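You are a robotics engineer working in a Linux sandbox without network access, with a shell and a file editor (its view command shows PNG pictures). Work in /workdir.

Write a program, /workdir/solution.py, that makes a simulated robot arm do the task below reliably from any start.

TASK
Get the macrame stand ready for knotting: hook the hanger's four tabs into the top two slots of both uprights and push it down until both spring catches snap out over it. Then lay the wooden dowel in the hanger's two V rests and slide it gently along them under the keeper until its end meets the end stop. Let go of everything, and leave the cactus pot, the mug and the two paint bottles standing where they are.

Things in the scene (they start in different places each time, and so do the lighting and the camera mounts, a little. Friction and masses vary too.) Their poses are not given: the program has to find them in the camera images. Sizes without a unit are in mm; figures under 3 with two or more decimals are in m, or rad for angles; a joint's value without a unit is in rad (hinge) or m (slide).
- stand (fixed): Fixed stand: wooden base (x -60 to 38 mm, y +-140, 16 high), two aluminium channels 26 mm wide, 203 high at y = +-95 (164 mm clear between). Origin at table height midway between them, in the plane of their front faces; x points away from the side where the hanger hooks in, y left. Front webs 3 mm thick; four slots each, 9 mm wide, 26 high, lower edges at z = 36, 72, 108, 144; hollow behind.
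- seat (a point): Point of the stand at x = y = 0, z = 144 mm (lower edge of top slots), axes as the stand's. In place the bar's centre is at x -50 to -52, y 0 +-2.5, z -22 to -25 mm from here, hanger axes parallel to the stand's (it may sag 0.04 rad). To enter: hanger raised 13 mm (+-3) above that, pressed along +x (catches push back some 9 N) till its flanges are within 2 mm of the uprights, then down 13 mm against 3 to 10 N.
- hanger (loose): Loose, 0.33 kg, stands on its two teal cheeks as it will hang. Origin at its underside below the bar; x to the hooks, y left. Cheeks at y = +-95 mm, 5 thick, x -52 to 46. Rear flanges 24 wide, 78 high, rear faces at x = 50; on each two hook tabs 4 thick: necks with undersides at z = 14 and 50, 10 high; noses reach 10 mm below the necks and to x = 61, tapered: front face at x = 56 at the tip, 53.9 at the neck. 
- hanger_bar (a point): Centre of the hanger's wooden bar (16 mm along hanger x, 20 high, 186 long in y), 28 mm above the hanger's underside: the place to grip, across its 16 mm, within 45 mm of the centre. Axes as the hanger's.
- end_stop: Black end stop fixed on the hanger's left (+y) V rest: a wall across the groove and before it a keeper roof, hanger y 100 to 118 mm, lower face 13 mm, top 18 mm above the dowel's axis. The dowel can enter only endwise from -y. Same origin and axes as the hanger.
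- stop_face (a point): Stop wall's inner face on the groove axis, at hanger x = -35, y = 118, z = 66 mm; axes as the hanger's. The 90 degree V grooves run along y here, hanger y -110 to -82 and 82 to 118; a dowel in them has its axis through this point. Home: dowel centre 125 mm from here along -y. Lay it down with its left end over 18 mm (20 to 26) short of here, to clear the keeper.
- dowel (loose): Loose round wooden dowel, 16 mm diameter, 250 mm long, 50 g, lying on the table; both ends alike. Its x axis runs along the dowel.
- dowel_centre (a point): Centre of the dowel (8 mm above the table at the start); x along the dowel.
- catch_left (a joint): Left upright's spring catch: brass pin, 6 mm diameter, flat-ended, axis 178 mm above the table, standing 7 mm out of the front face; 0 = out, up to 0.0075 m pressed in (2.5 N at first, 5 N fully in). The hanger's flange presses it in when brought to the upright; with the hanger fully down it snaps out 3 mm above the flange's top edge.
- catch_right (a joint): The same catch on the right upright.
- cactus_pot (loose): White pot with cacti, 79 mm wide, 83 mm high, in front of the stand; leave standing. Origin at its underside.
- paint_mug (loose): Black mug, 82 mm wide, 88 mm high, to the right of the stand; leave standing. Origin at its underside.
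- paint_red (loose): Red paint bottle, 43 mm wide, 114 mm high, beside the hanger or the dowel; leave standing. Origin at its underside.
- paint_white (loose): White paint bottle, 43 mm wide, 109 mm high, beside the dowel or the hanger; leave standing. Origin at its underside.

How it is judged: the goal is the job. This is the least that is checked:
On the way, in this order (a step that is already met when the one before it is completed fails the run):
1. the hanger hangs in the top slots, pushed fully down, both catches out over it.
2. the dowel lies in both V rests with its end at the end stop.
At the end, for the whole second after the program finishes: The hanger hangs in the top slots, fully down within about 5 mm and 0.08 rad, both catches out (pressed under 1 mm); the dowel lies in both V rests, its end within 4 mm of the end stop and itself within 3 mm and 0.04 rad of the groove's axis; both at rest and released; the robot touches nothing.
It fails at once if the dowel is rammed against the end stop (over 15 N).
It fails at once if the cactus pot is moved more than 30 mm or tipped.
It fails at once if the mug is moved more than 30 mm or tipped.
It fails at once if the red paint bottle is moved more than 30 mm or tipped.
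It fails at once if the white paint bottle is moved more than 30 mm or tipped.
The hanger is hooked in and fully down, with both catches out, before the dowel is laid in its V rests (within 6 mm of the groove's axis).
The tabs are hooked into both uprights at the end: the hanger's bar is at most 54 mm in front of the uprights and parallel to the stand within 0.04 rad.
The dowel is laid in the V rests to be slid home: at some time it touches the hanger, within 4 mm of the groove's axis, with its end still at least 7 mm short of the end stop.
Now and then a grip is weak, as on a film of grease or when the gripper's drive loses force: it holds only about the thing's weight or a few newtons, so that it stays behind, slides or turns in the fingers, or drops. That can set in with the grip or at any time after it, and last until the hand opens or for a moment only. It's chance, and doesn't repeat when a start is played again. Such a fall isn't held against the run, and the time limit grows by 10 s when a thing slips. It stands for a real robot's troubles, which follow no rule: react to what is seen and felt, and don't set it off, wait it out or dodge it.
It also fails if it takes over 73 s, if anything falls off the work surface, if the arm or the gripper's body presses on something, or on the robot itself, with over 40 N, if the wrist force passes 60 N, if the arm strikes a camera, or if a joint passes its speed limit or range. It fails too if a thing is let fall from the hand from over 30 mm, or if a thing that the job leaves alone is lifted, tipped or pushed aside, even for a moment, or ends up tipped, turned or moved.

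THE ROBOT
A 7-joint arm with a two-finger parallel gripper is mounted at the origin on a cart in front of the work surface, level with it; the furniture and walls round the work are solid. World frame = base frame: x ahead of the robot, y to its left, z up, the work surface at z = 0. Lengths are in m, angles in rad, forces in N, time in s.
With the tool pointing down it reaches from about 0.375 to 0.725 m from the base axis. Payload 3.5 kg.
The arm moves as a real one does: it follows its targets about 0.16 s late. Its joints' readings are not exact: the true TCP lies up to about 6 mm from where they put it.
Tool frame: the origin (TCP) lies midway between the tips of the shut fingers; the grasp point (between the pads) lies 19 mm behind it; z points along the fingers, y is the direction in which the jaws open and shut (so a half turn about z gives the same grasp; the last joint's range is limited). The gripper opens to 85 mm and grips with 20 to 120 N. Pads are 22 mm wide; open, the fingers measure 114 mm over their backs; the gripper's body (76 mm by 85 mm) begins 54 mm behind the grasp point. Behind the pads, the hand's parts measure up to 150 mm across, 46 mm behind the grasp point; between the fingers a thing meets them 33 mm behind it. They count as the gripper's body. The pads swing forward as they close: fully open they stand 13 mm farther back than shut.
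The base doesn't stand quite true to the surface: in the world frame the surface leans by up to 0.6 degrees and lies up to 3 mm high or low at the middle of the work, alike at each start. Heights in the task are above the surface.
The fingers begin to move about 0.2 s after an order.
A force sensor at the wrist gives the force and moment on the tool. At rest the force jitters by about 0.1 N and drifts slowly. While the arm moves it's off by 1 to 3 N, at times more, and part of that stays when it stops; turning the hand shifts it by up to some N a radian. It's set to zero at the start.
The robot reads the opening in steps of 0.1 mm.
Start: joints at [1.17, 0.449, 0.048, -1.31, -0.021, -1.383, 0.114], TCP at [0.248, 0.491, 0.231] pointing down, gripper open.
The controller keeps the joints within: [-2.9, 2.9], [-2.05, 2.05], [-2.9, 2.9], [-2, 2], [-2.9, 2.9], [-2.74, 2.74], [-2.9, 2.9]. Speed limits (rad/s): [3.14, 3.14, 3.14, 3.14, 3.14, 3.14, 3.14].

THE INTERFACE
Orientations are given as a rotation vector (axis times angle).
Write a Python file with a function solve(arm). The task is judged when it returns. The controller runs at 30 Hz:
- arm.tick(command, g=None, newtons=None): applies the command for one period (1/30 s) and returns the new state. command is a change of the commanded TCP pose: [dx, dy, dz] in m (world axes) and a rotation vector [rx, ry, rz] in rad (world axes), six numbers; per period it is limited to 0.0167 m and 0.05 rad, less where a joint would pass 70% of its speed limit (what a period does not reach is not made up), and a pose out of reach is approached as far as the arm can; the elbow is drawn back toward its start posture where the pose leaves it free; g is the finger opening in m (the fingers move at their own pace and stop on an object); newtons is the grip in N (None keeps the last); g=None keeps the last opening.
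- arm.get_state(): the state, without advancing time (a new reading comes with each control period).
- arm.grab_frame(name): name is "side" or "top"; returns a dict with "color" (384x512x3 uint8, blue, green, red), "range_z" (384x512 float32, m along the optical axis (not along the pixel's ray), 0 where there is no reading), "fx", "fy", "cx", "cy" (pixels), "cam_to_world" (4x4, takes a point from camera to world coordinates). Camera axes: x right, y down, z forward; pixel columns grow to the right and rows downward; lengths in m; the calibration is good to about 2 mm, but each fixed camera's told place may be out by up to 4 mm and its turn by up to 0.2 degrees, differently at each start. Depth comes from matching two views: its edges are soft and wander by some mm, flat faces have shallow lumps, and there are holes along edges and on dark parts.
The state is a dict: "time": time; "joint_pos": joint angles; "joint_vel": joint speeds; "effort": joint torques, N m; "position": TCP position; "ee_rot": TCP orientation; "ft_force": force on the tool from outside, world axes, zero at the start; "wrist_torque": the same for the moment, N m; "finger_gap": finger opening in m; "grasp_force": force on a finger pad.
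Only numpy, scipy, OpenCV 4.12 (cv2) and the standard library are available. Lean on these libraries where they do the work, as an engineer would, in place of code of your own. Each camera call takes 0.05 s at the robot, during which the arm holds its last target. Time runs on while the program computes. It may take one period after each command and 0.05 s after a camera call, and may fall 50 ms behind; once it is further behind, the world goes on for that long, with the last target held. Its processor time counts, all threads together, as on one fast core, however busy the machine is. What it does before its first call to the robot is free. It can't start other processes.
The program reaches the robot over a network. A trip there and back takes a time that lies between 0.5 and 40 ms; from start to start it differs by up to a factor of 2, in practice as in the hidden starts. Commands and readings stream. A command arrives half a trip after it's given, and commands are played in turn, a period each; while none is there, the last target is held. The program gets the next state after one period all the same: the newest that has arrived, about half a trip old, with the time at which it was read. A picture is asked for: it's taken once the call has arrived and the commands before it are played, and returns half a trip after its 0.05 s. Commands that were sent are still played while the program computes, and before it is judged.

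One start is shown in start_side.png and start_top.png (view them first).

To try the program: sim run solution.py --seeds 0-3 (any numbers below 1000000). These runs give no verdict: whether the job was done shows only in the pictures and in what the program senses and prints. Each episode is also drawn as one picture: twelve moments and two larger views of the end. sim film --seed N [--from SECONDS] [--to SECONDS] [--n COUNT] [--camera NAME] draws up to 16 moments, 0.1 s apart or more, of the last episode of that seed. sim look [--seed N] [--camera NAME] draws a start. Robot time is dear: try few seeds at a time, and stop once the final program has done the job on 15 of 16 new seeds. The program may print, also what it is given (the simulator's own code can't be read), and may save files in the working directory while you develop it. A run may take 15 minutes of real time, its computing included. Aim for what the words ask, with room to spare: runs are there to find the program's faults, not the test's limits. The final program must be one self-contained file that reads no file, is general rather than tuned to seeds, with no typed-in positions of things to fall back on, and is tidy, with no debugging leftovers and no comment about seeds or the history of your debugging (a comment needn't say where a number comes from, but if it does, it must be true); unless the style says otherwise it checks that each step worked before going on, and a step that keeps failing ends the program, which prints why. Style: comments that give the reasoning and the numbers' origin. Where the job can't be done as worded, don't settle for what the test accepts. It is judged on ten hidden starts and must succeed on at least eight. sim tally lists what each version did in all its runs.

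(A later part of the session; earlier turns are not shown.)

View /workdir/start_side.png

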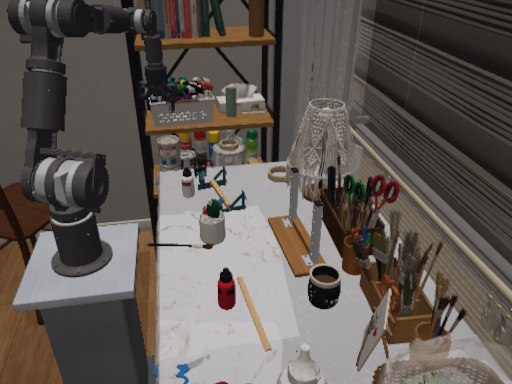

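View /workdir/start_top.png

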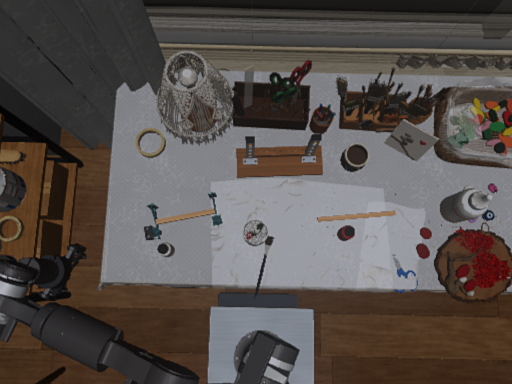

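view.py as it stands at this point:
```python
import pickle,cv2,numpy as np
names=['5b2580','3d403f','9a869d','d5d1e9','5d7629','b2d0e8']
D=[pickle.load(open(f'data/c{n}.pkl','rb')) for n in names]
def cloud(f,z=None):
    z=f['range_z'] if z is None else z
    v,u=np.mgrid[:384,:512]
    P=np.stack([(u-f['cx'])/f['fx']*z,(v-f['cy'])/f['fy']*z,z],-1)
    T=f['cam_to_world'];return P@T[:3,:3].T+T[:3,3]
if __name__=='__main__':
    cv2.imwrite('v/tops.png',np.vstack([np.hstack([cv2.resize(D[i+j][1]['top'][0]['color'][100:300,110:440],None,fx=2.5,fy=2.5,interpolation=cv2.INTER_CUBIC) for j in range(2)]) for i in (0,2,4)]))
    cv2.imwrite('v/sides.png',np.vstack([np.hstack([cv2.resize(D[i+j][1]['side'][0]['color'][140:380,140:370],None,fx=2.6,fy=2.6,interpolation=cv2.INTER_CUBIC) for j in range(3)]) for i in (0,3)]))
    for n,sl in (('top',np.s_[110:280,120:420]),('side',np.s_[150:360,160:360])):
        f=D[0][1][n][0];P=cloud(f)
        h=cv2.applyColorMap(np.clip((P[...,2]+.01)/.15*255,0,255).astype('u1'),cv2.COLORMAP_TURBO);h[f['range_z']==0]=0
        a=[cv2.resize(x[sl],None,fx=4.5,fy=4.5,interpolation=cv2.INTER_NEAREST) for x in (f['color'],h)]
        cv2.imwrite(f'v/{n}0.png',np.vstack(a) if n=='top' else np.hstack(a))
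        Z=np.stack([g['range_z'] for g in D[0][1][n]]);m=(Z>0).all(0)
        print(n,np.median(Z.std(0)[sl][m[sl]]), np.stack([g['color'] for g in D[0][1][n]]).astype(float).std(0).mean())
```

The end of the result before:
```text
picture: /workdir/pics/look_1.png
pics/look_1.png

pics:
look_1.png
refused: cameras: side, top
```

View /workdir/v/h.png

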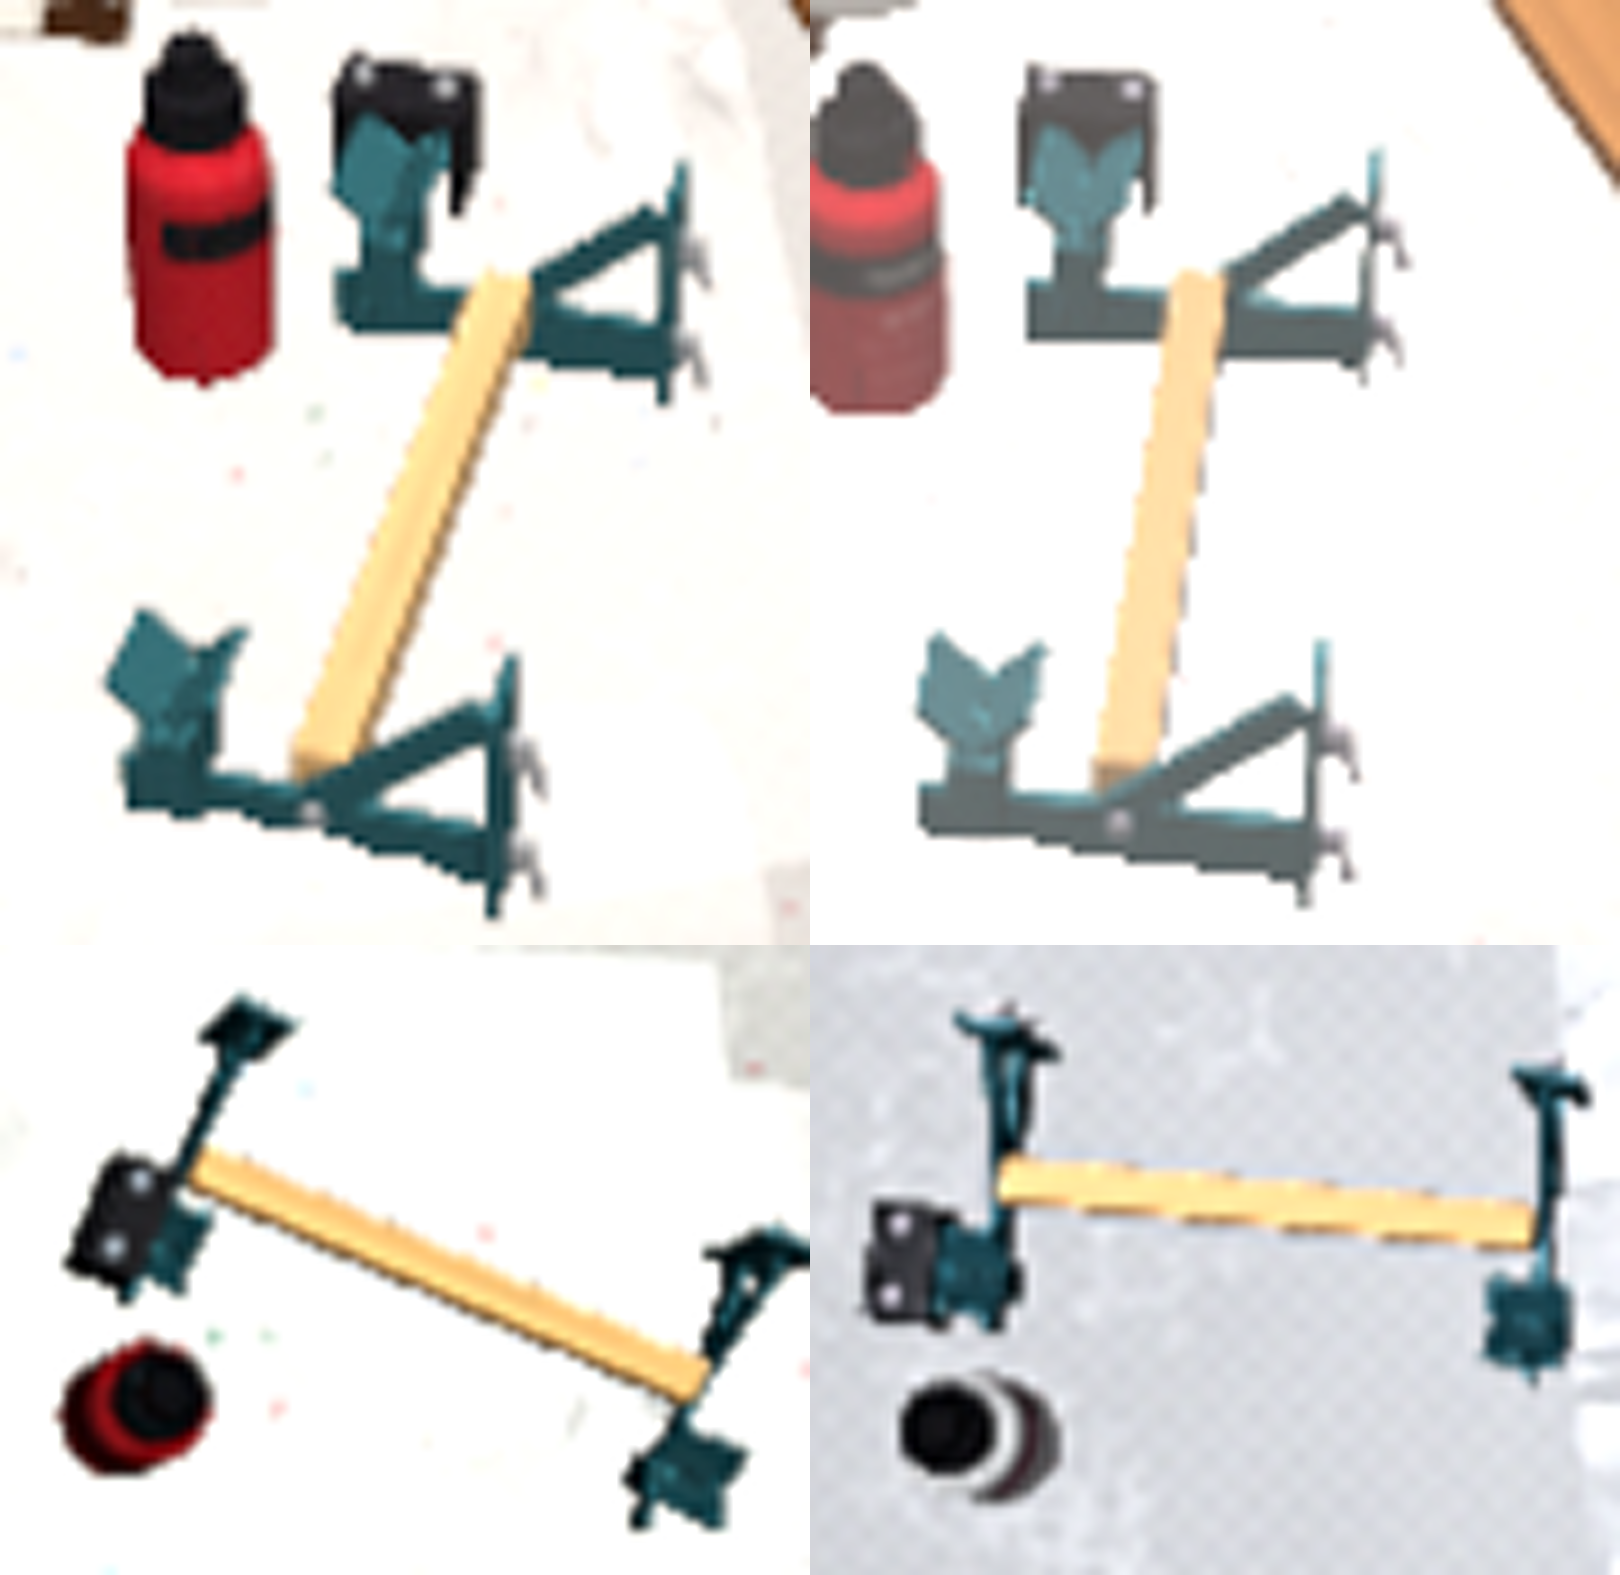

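```bash
cd /workdir; cat > v3.py <<'E'
from view import *
out=[]
for i in range(6):
  row=[]
  for n,sl in (('top',np.s_[100:300,110:440]),('side',np.s_[150:350,140:370])):
    f=D[i][1][n][0];c=f['color'].astype('f4');P=cloud(f)
    t=(abs(P[...,2])<.012)&(P[...,0]>.35)&(P[...,0]<.7)&(abs(P[...,1])<.4)&(f['range_z']>0)
    w=np.median(c[t],0);c=c/w
    A=np.c_[P[t][:,:2]-[.55,0],np.ones(t.sum())];print(i,n,w,np.linalg.lstsq(A,P[t][:,2],rcond=None)[0].round(4))
    wood=(c[...,2]-c[...,0])/(c[...,2]+c[...,0]+.1)
    teal=(np.minimum(c[...,0],c[...,1])-c[...,2])
    row.append(np.clip(np.dstack([teal/.15,wood/.6,wood/.25])*255,0,255).astype('u1')[sl])
  out.append(np.hstack(row))
cv2.imwrite('v/f.png',cv2.resize(np.hstack([np.vstack(out[:3]),np.vstack(out[3:])]),None,fx=1.7,fy=1.7))
E
python3 v3.py
```

View /workdir/v/f.png

```text
0 top [153. 152. 151.] [-0.005   0.0034  0.0032]
0 side [164. 166. 170.] [-0.0163  0.0088  0.0028]
1 top [146. 150. 150.] [-0.0112  0.0071  0.0041]
1 side [153. 157. 162.] [-0.0125  0.0039  0.0058]
2 top [159. 160. 159.] [-0.0023  0.0041  0.0053]
2 side [187. 188. 190.] [-0.0071  0.0064  0.0055]
3 top [156. 152. 151.] [-0.0099  0.0011  0.0046]
3 side [161. 163. 169.] [-0.0119  0.0053  0.0008]
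4 top [141. 140. 140.] [-0.0046  0.0046  0.002 ]
4 side [172. 175. 180.] [-0.0157  0.0067  0.0008]
5 top [147. 143. 141.] [-0.0064  0.0041  0.0046]
5 side [180. 179. 183.] [-0.0073  0.0063  0.0073]
```

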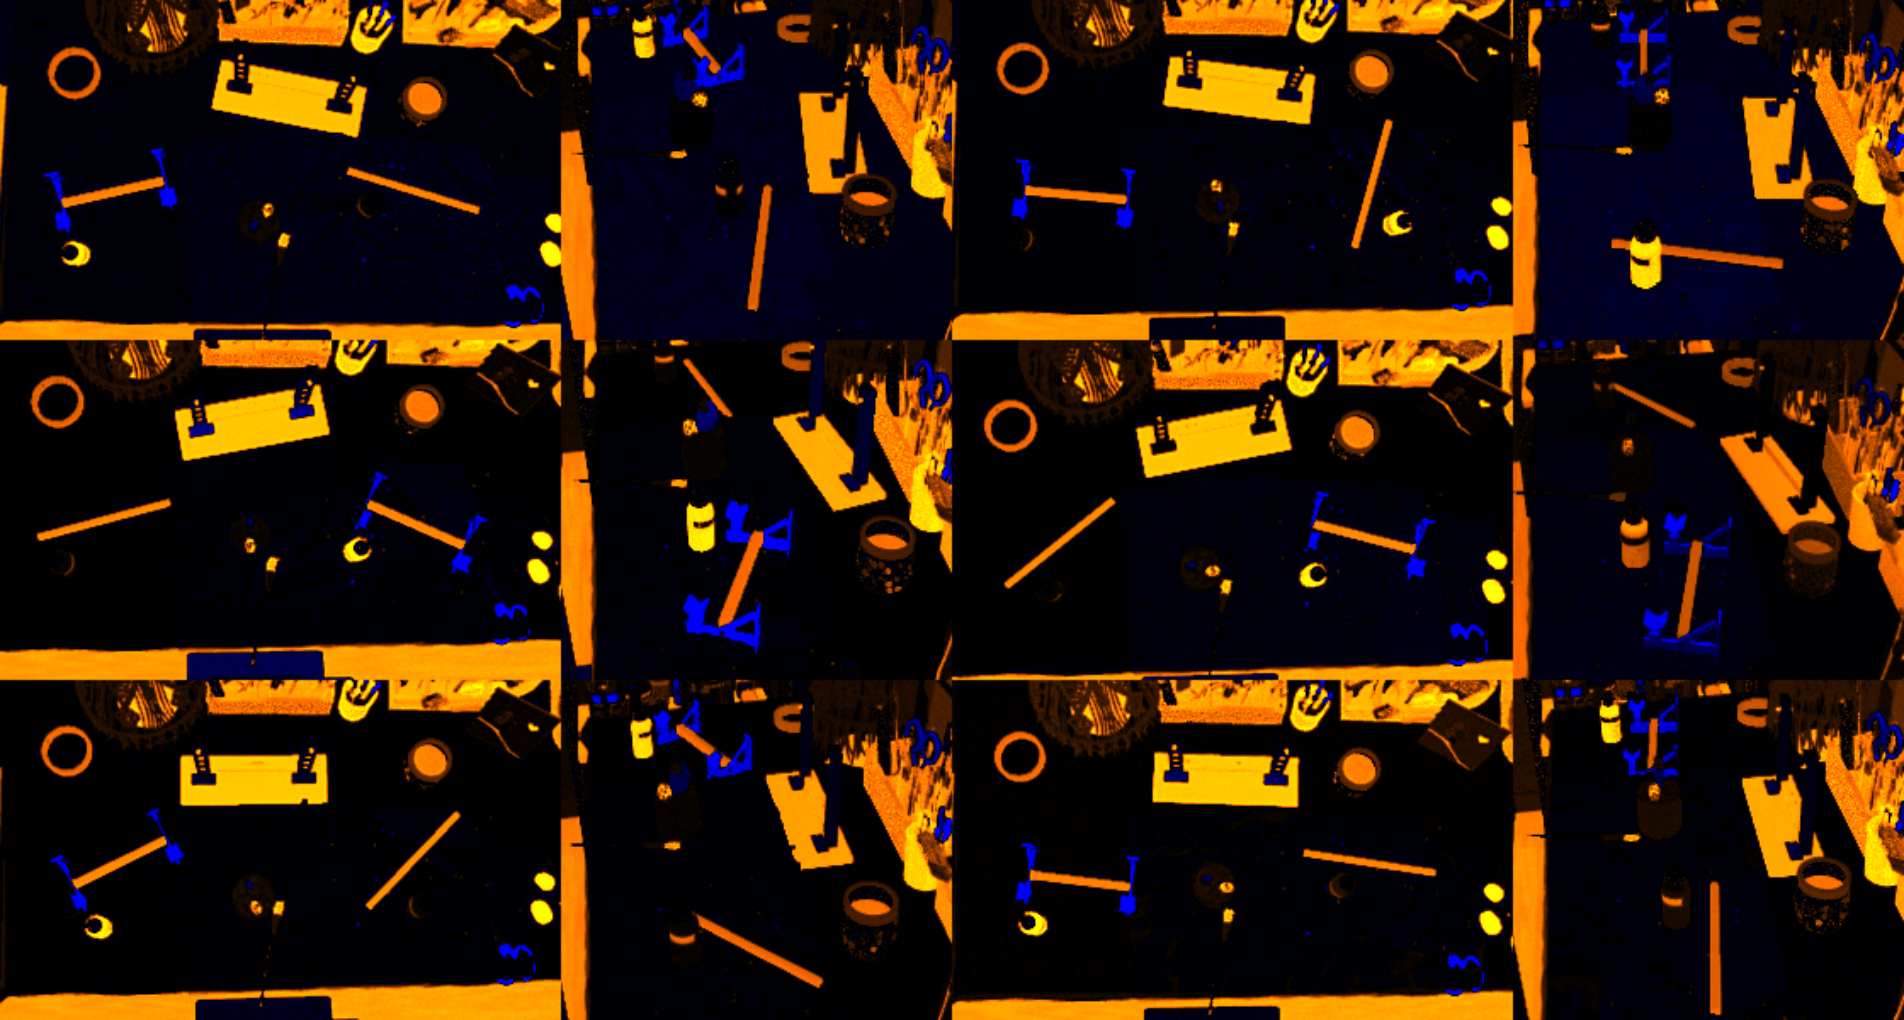

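```bash
cd /workdir; cat > per.py <<'E'
import itertools

import cv2
import numpy as np
from scipy import ndimage
from scipy.optimize import least_squares
from scipy.spatial.transform import Rotation

cv2.setNumThreads(1)
MM = 1e-3
EX, EY, EZ = np.eye(3)


# ---------------------------------------------------------------- geometry

def pose(xyz=(0, 0, 0), rotvec=(0, 0, 0)):
    T = np.eye(4)
    T[:3, :3] = Rotation.from_rotvec(rotvec).as_matrix()
    T[:3, 3] = xyz
    return T


def mm(x=0.0, y=0.0, z=0.0):
    """A pure shift, in mm."""
    return pose(np.array([x, y, z]) * MM)


def apply(T, points):
    return np.asarray(points) @ T[:3, :3].T + T[:3, 3]


def inv(T):
    return np.linalg.inv(T)


def rotvec(T):
    return Rotation.from_matrix(T[:3, :3]).as_rotvec()


def yaw(T):
    return np.arctan2(T[1, 0], T[0, 0])


def box(x, y, z):
    return np.array(list(itertools.product(x, y, z))) * MM


def prism(outline_xz, y):
    return np.array([(x, v, z) for x, z in outline_xz for v in y]) * MM


# Shapes are lists of (colour, corners of a convex part).
BASE = [("wood", box((-60, 38), (-140, 140), (0, 16)))]
DOWEL = [("wood", prism([(8 * np.cos(a), 8 * np.sin(a)) for a in np.arange(12) * np.pi / 6],
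                        (-125, 125)))]
HANGER = [("wood", box((-8, 8), (-93, 93), (18, 38)))]
for _y, _groove in ((95, (82, 100)), (-95, (-110, -82))):
    _cheek = (_y - 2.5, _y + 2.5)
    HANGER += [
        ("teal", box((-52, 46), _cheek, (0, 20))),
        ("teal", box((47, 50), (_y - 12, _y + 12), (0, 78))),
        ("teal", box((-43, -27), _cheek, (20, 50))),
        ("teal", prism([(0, 20), (10, 16), (47, 56), (42, 64)], _cheek)),
        ("teal", prism([(-35, 50), (-35, 55), (-49, 69), (-52, 66)], _groove)),
        ("teal", prism([(-35, 50), (-35, 55), (-21, 69), (-18, 66)], _groove)),
    ]


# -------------------------------------------------------------- perception

class View:
    """One camera picture, turned into 'how wooden' and 'how teal' maps."""

    def __init__(self, frame, shift=(0, 0, 0)):
        self.K = np.array([[frame["fx"], 0, frame["cx"]], [0, frame["fy"], frame["cy"]], [0, 0, 1]])
        self.to_world = pose(shift) @ frame["cam_to_world"]
        self.to_cam = inv(self.to_world)
        self.depth = frame["range_z"]
        # The table is grey: dividing by its colour takes out the lighting.
        grid = np.mgrid[0.35:0.7:15j, -0.4:0.4:25j, 0:0:1j].reshape(3, -1).T
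        u, v = np.clip(self.project(grid), 0, (511, 383)).astype(int).T
        colour = frame["color"].astype(np.float32)
        b, g, r = cv2.split(colour / np.median(colour[v, u], axis=0))
        self.maps = {"wood": np.minimum(g - b, 2 * (r - g)) / (g + b + 0.1) / 0.17,
                     "teal": (np.minimum(b, g) - r) / (g + r + 0.3) / 0.17}

    def project(self, points):
        p = apply(self.to_cam, points) @ self.K.T
        return p[..., :2] / p[..., 2:]

    def sample(self, colour, uv):
        uv = uv.astype(np.float32)
        return cv2.remap(self.maps[colour], uv[..., 0], uv[..., 1], cv2.INTER_LINEAR)

    def cloud(self):
        v, u = np.nonzero(self.depth)
        rays = np.c_[u, v, np.ones_like(u)] @ inv(self.K).T
        return apply(self.to_world, rays * self.depth[v, u, None])

    def edges(self, shape, T, reach):
        """Match the shape's outline at pose T to colour edges within `reach` pixels."""
        steps = np.arange(-reach - 1.5, reach + 1.51, 0.25)
        found, total = [], 0
        for colour, corners in shape:
            uv = self.project(apply(T, corners))
            ring = cv2.convexHull(uv.astype(np.float32), returnPoints=False).ravel()
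            points, normals = [], []
            for i, j in zip(ring, np.roll(ring, -1)):
                d = uv[j] - uv[i]
                length = np.hypot(*d)
                n = int(length / 1.2)
                t = (np.arange(n)[:, None] + 0.5) / max(n, 1)
                points.append(corners[i] + t * (corners[j] - corners[i]))
                normals.append(np.tile((d[1], -d[0]), (n, 1)) / max(length, 1e-6))
            points, normals = np.vstack(points), np.vstack(normals)
            if not len(points):
                continue
            at = self.project(apply(T, points))
            profile = np.clip(self.sample(colour, at[:, None] + steps[:, None] * normals[:, None]), 0, None)
            drop = profile[:, :-12] - profile[:, 12:]
            drop = np.minimum(profile[:, :-12], 1) - np.minimum(profile[:, 12:], 1)
            slope = np.clip(-np.diff(profile, axis=1), 0, None)
            mid = (steps[1:] + steps[:-1]) / 2
            best = steps[6:-6][np.argmax(drop - 0.05 * abs(steps[6:-6]), axis=1)]
            weight = slope ** 2 * (abs(mid - best[:, None]) < 1.6)
            offset = (weight * mid).sum(1) / (weight.sum(1) + 1e-9)
            good = drop.max(1) > 0.3
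            total += len(good)
            found.append(np.c_[points, normals, (at * normals).sum(1) + offset][good])
        found = np.vstack(found)
        return found[:, :3], found[:, 3:5], found[:, 5], total


FLAT = np.array([20 * MM, 20 * MM, 1e-6, 1e-6, 1e-6, 0.1])
FREE = np.array([20 * MM, 20 * MM, 20 * MM, 0.1, 0.1, 0.1])


def fit(views, shape, T, spread=FREE, reaches=(4, 3, 2, 1.5)):
    """Refine pose T so the outline meets the edges; `spread` is the prior's width."""
    x = np.zeros(6)
    for reach in reaches:
        now = T @ pose(x[:3] * spread[:3], x[3:] * spread[3:])
        matches = [v.edges(shape, now, reach) for v in views]

        def misses(x):
            P = T @ pose(x[:3] * spread[:3], x[3:] * spread[3:])
            return np.concatenate([(v.project(apply(P, p)) * n).sum(1) - d
                                   for v, (p, n, d, _) in zip(views, matches)] + [x])

        result = least_squares(misses, x, loss="cauchy", f_scale=reach / 3, max_nfev=6)
        x = result.x
    share = np.sum(abs(result.fun[:-6]) < 1) / sum(m[3] for m in matches)
    return T @ pose(x[:3] * spread[:3], x[3:] * spread[3:]), share


CELL = 4 * MM
MAP_X, MAP_Y = np.arange(0.25, 0.85, CELL), np.arange(-0.6, 0.6, CELL)


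def search(view, shape, height, yaws, exclude=None):
    """Coarse pose of a shape: template matching in a plan view at `height`."""
    grid = np.stack(np.meshgrid(MAP_X, MAP_Y, [height], indexing="ij"), -1)[:, :, 0]
    uv = view.project(grid)
    colours = sorted({c for c, _ in shape})
    plans = {c: np.clip(view.sample(c, uv), 0, 1) for c in colours}
    half, best = 42, (-np.inf,)
    for angle in yaws:
        score = 0
        for c in colours:
            inside = np.zeros((2 * half + 1,) * 2, np.uint8)
            for corners in (p for k, p in shape if k == c):
                xy = apply(pose(rotvec=angle * EZ), corners)[:, 1::-1] / CELL + half
                cv2.fillConvexPoly(inside, cv2.convexHull(np.round(xy).astype(np.int32)), 1)
            rim = cv2.dilate(inside, np.ones((7, 7))) - cv2.dilate(inside, np.ones((3, 3)))
            kernel = inside / inside.sum() - rim / rim.sum()
            score = score + cv2.filter2D(plans[c], -1, kernel, borderType=cv2.BORDER_CONSTANT) / len(colours)
        if exclude is not None:
            score[exclude(grid)] = -1
        i = np.unravel_index(np.argmax(score), score.shape)
        best = max(best, (score[i], angle, i))
    return pose((MAP_X[best[2][0]], MAP_Y[best[2][1]], 0), best[1] * EZ), best[0]
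E
cat > t1.py <<'E'
from view import D
from per import *
import time
def draw(img,v,shape,T,s):
    for c,p in shape:
        uv=(v.project(apply(T,p))+.5)*s-.5
        cv2.polylines(img,[cv2.convexHull(np.round(uv).astype('i4'))],True,(0,0,255),1)
def f(T): return np.r_[T[:3,3]*1e3,rotvec(T)*1e3].round(1)
if __name__=='__main__':
  np.set_printoptions(suppress=True,linewidth=160)
  crops=[]
  for i in range(6):
    t0=time.process_time()
    top,side=View(D[i][1]['top'][0]),View(D[i][1]['side'][0])
    S,a=search(top,BASE,.012,np.arange(-.6,.61,.1))
    H,b=search(top,HANGER,.04,np.arange(0,6.28,.1))
    W,c=search(top,DOWEL,.008,np.arange(0,3.14,.06),lambda g:np.linalg.norm(g[...,:2]-H[:2,3],axis=-1)<.08)
    print(i,a,b,c,time.process_time()-t0)
    for nm,sh,T in (('S',BASE,S),('H',HANGER,H),('W',DOWEL,W@mm(z=8))):
        t0=time.process_time()
        A,q=fit([top],sh,T,FLAT);B,r=fit([side],sh,A,FLAT);C,u=fit([top,side],sh,A)
        print(' ',nm,f(A),round(q,2),(f(B)-f(A))[[0,1,5]],round(r,2),f(C)-f(A),round(u,2),round(time.process_time()-t0,2))
        if nm=='H' and i in(0,1,4):
          col=[]
          for v,n,T in((top,'top',A),(side,'side',B)):
            img=cv2.resize(D[i][1][n][0]['color'],None,fx=7,fy=7,interpolation=cv2.INTER_CUBIC);draw(img,v,sh,T,7)
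            u_,v_=(v.project(apply(T,[0,0,.04]))*7).astype(int);col.append(img[v_-340:v_+340,u_-300:u_+300])
          crops.append(np.vstack(col))
  cv2.imwrite('v/o.png',np.hstack(crops))
E
python3 t1.py
```

View /workdir/v/o.png

```text
0 0.79123795 0.67249954 0.63597393 0.700114838
  S [ 638.   -31.9   -0.     0.     0.  -193.2] 0.62 [-5.4  4.8 -2.2] 0.44 [ -2.4   0.8 -11.3  11.9 255.7  -6.6] 0.59 0.05
  H [443.1 292.6  -0.    0.   -0.  220.7] 0.63 [-5.9 10.5 10.9] 0.59 [ -1.3  -0.1   8.3  20.3 -53.    6.3] 0.54 0.11
  W [ 451.  -253.6    8.     0.    -0.  2842.2] 0.99 [-3.   3.8  5.6] 0.95 [   -5.2    -8.7    13.  -1892.6   278.3  -642.6] 0.94 0.05
1 0.7877349 0.63956404 0.6984539 0.8216907980000001
  S [631.8  22.   -0.    0.    0.  165.2] 0.53 [ 5.3 -5.7 -4.4] 0.5 [ -3.8  -3.7  -4.7 -22.1 275.9  -1.3] 0.68 0.08
  H [ 418.4 -273.7   -0.    -0.    -0.  -420.5] 0.56 [  5.9  -2.7 -18.2] 0.48 [  4.5  -1.1  -3.    9.   -0.1 -22.8] 0.43 0.17
  W [440.6 291.6   8.   -0.    0.  243.2] 0.99 [ 2.4  8.9 -4. ] 0.97 [   -0.9    -2.8    10.3   155.5 -1214.1   -33.1] 0.97 0.07
2 0.7765174 0.6320667 0.76736885 0.9118105160000001
  S [618.5  20.8  -0.   -0.    0.  -15. ] 0.61 [-2.2 10.3  6.5] 0.53 [ -5.1   0.7  -5.3  -4.3 285.   -7.3] 0.74 0.08
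  H [450.4 273.7   0.    0.   -0.  422.4] 0.6 [-4.7 15.7 20.2] 0.51 [ -0.8  -0.7  10.8  10.3 -67.3  10.9] 0.51 0.17
  W [ 442.  -273.2    8.     0.     0.   769.5] 0.98 [-5.1  6.1 -5. ] 0.84 [  -4.3    4.5    1.  -777.2 1944.5 -300.2] 0.9 0.07
3 0.7881673 0.6681193 0.7937975 0.9251098980000005
  S [ 633.1  -39.9   -0.     0.     0.  -148. ] 0.59 [-0.2  1.7 -4.8] 0.49 [ -2.8  -0.7 -10.9  -3.2 259.2  -7.2] 0.77 0.08
  H [ 421.1  266.4   -0.     0.    -0.  -103.8] 0.63 [ 2.4  5.8 -4.1] 0.47 [  0.9   0.4   2.2  18.1 -14.5  -1.8] 0.56 0.16
  W [ 437.7 -281.8    8.     0.    -0.  1255. ] 1.0 [-0.1  0.6  0.7] 0.81 [   -0.1     0.1     0.5  1205.2 -1657.4  -445.7] 0.9 0.07
4 0.7839159 0.6955357 0.67637503 0.9210404369999994
  S [642.1  -0.4  -0.    0.    0.  168.2] 0.5 [ 3.3  0.5 -0.6] 0.39 [ -2.8  -1.1  -0.6 -46.9 169.8 -15.3] 0.67 0.08
  H [ 432.1 -265.3   -0.    -0.    -0.  -277.8] 0.53 [ 4.2 -5.5 -2.7] 0.37 [ 3.8 -1.6 -3.5  8.7  5.  -7.7] 0.38 0.17
  W [443.  284.9   8.   -0.    0.  659.7] 1.0 [ -0.6   0.2 -10.6] 0.87 [  -0.7    0.5   -0.9 -660.9 1926.2 -242.5] 0.96 0.07
5 0.7838545 0.68412936 0.6536491 0.877888177
  S [630.  -17.3  -0.    0.    0.  -55.7] 0.49 [-2.  -2.3  5.5] 0.45 [ -3.4  -0.7  -8.5   1.7 239.7  -0.6] 0.75 0.07
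  H [ 423.4  256.2   -0.     0.    -0.  -138. ] 0.65 [-2.1 14.5  5.5] 0.49 [ -0.6  -0.3   8.1  12.8 -36.5  -0.5] 0.56 0.15
  W [ 450.  -282.6    8.     0.     0.  2968.3] 0.99 [0.3 1.5 3.9] 0.95 [   -0.1    -0.9    -1.3  2608.3  -207.3 -1435.8] 0.99 0.06
```

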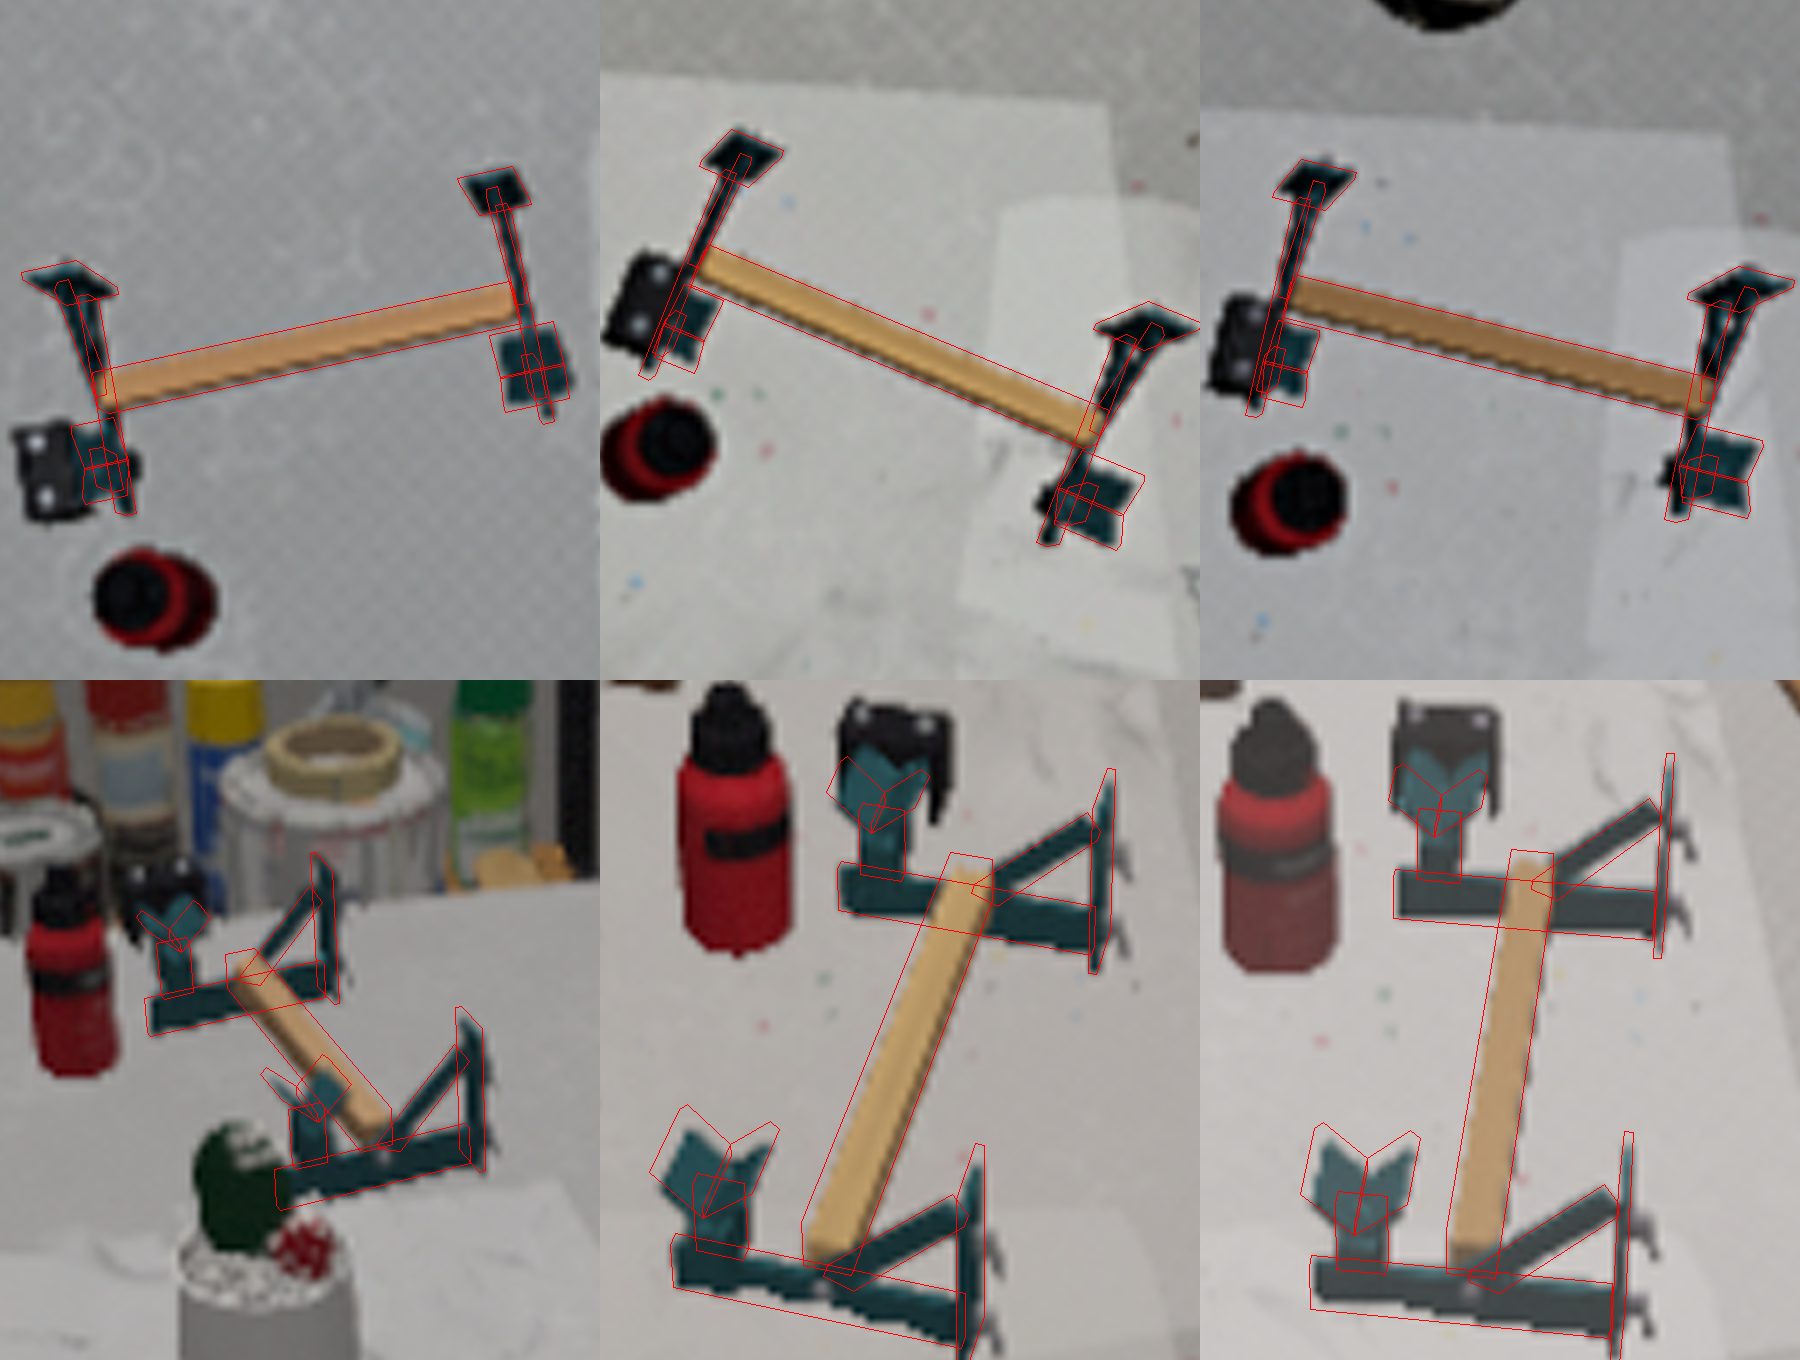

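```bash
cd /workdir; cat > t2.py <<'E'
from t1 import *
crops=[]
UP=[("w",box((0,22),(y-13,y+13),(16,203))) for y in(-95,95)]
for i in (0,2,4):
    top,side=View(D[i][1]['top'][0]),View(D[i][1]['side'][0])
    S,a=search(top,BASE,.012,np.arange(-.6,.61,.1))
    A,q=fit([top],BASE,S,FLAT);B,r=fit([side],BASE,A,FLAT);col=[]
    for v,n,T in((top,'top',A),(side,'side',B)):
            img=cv2.resize(D[i][1][n][0]['color'],None,fx=6,fy=6,interpolation=cv2.INTER_CUBIC);draw(img,v,BASE+UP,T,6)
            u_,v_=(v.project(apply(T,[0,0,.07]))*6).astype(int);col.append(img[v_-340:v_+380,u_-320:u_+320])
    crops.append(np.vstack(col))
cv2.imwrite('v/o.png',np.hstack(crops))
E
python3 t2.py
```

View /workdir/v/o.png

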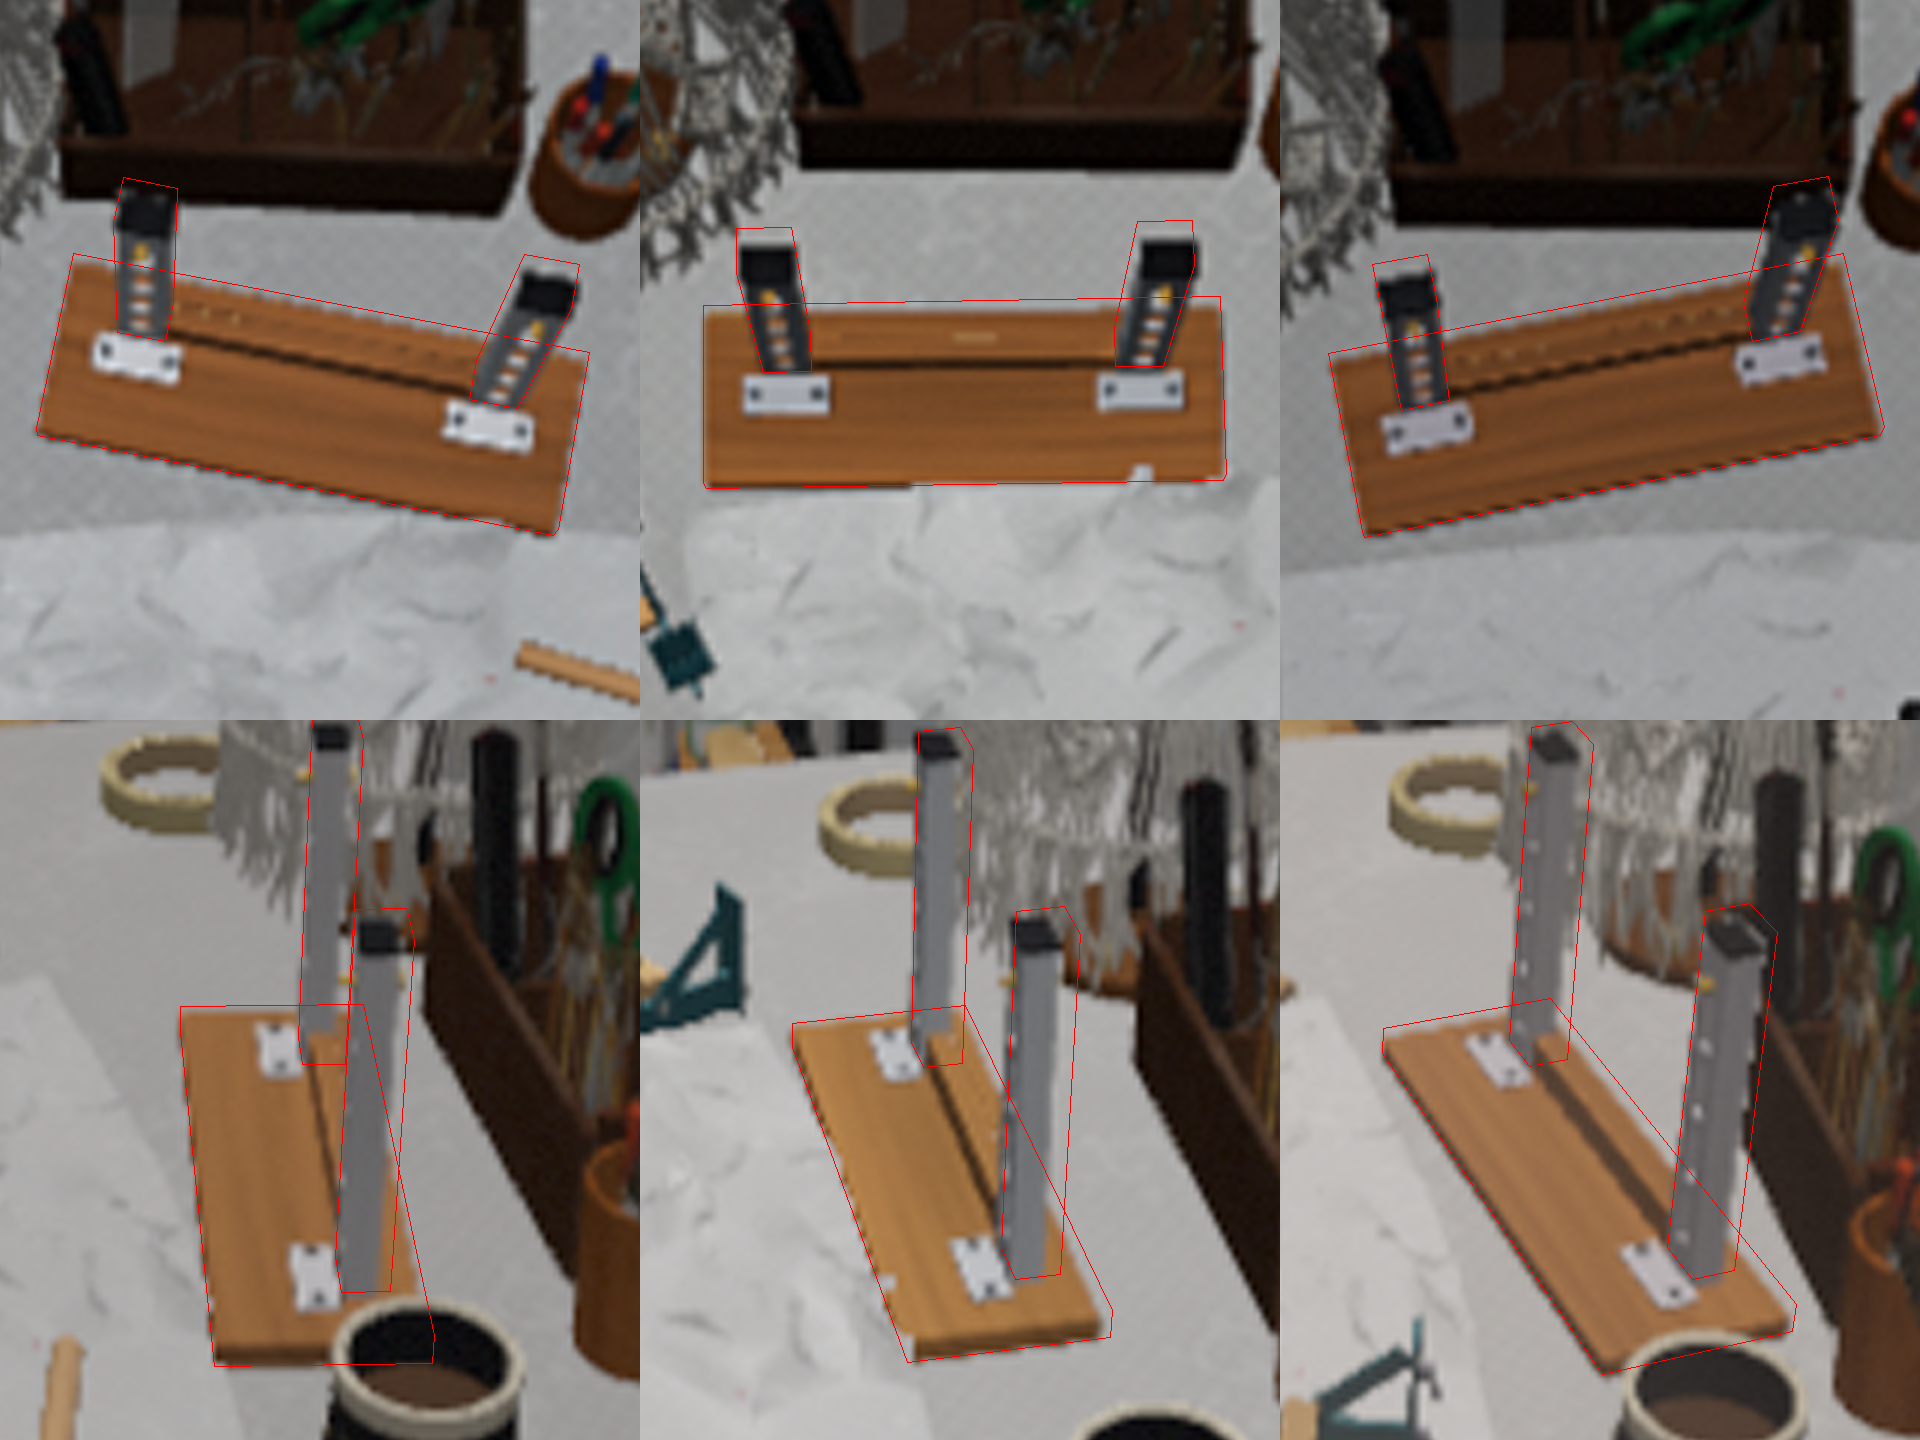

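```bash
cd /workdir; sed -i 's/box((-60, 38), (-140, 140)/box((-60, 32), (-140, 140)/' per.py; python3 t1.py | grep ' S '
cat > e1_body.py <<'E'
import pickle
HAND=np.array([[0,1,0],[1,0,0],[0,0,-1.]])
class Hand:
    def __init__(s,arm):
        s.arm=arm;s.log=[];s.state=arm.get_state();s.cmd=s.pose();s.tag=''
    def pose(s):
        T=pose(s.state['position'],s.state['ee_rot']);T[:3,:3]=T[:3,:3]@HAND;return T
    def step(s,T=None,g=None,n=None):
        T=s.cmd if T is None else T
        s.state=s.arm.tick(np.r_[T[:3,3]-s.cmd[:3,3],rotvec(T@inv(s.cmd))],g,n);s.cmd=T.copy()
        s.log.append((s.tag,T.copy(),s.pose(),s.state))
    def wait(s,t,**k):
        for _ in range(round(t*30)): s.step(**k)
    def move(s,T,v=.3,w=1.):
        A=s.cmd;d=T[:3,3]-A[:3,3];r=rotvec(T@inv(A));L=np.linalg.norm(d)
        n=int(30*max(1.5*L/v,1.5*np.linalg.norm(r)/w,np.sqrt(6*L/1.2)))+1
        for i in range(1,n+1):
            u=i/n;u=u*u*(3-2*u);P=pose(rotvec=r*u)@A;P[:3,3]=A[:3,3]+d*u;s.step(P)
    def touch(s,d,L,v,F):
        s.wait(.3);f0=s.state['ft_force']
        for i in range(int(L/v*30)):
            s.step(pose(d*v/30)@s.cmd)
            if (f0-s.state['ft_force'])@d>F: break
        s.wait(.5)
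def solve(arm):
    h=Hand(arm);fr={}
    def snap(k): fr[k]=(h.pose(),{n:arm.grab_frame(n) for n in('top','side')})
    snap('start');top=View(fr['start'][1]['top'])
    S=fit([top],BASE,search(top,BASE,.012,np.arange(-.6,.61,.1))[0],FLAT)[0]
    H=fit([top],HANGER,search(top,HANGER,.04,np.arange(-1,1,.1))[0],FLAT)[0]
    h.step(g=.05,n=100)
    h.tag='go';h.move(H@mm(z=200));h.move(H@mm(z=14),.2);h.wait(.4)
    h.tag='close';h.wait(1.2,g=0);snap('grip')
    h.tag='lift';h.move(H@mm(z=170),.2);h.wait(.4);snap('lift')
    h.tag='carry';h.move(S@mm(-85,0,170));h.move(S@mm(-80,0,107+14));h.wait(.5);snap('stage')
    h.tag='low';h.move(S@mm(-76,0,90+14))
    h.tag='tx';h.touch(S[:3,0],.03,.01,6);snap('tx')
    X=h.pose()
    h.tag='side';h.move(X@mm(-5));h.move(X@mm(-5,26));h.move(X@mm(6,26),.05)
    h.tag='ty';h.touch(-S[:3,1],.03,.01,5);Y=h.pose()
    h.tag='back';h.move(Y@mm(0,3));h.move(Y@mm(-11,3));h.move(Y@mm(-11,-14.5,17))
    h.tag='in';h.touch(S[:3,0],.025,.01,18);snap('in')
    h.tag='down';h.touch(-EZ,.02,.01,18);snap('down')
    h.tag='open';h.wait(1,g=.045);h.move(h.cmd@mm(z=130));snap('above');h.move(mm(-100,-280)@h.cmd);h.wait(.3);snap('away')
    pickle.dump((S,H,h.log,fr),open('/workdir/e1_%d.pkl'%(H[1,3]>0),'wb'))
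E
cat per.py e1_body.py > e1.py; sim run e1.py --seeds 0-1
```

```text
  S [ 638.7  -31.    -0.     0.     0.  -194.9] 0.95 [-5.4  3.7  6.8] 0.55 [ -0.3   0.   -1.  -18.7  18.9  -6.5] 0.64 0.06
  S [632.   22.   -0.    0.    0.  164.9] 0.84 [ 5.  -6.1 -2.8] 0.76 [  2.1  -3.3  -4.8 -21.1   1.7  -3.6] 0.62 0.07
  S [618.4  21.   -0.    0.    0.  -18.9] 0.93 [-2.2 10.   3.3] 0.76 [ -1.8   1.7   2.5 -24.7  45.5  -7.3] 0.85 0.05
  S [ 633.3  -40.    -0.     0.     0.  -147.7] 0.92 [ 0.2  1.8 -2. ] 0.64 [  0.4  -0.5  -2.1 -29.5  -0.4  -7.2] 0.86 0.06
  S [641.8   2.7  -0.    0.    0.  167.8] 0.82 [ 3.4 -4.1 -0.2] 0.66 [ -0.5  -4.4   2.9 -35.2  66.4 -11.2] 0.74 0.1
  S [630.3 -17.3  -0.    0.    0.  -55.5] 0.82 [-1.5  3.   3.9] 0.66 [ -0.7   0.1  -0.3 -20.3  11.   -4. ] 0.77 0.08
seed 0: ran (25.51 s, 0.16 s of it while the program computed)
  peaks (forces smoothed over 0.04 s; joint_speed as a share of its limit): {'wrist_N': 26.45, 'joint_speed': 0.41}
seed 1: ran (28.67 s, 0.15 s of it while the program computed)
  peaks (forces smoothed over 0.04 s; joint_speed as a share of its limit): {'wrist_N': 26.59, 'joint_speed': 0.32}
seed 0 drawn, picture: /workdir/pics/film_8_0.png
seed 1 drawn, picture: /workdir/pics/film_8_1.png
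2 run
```

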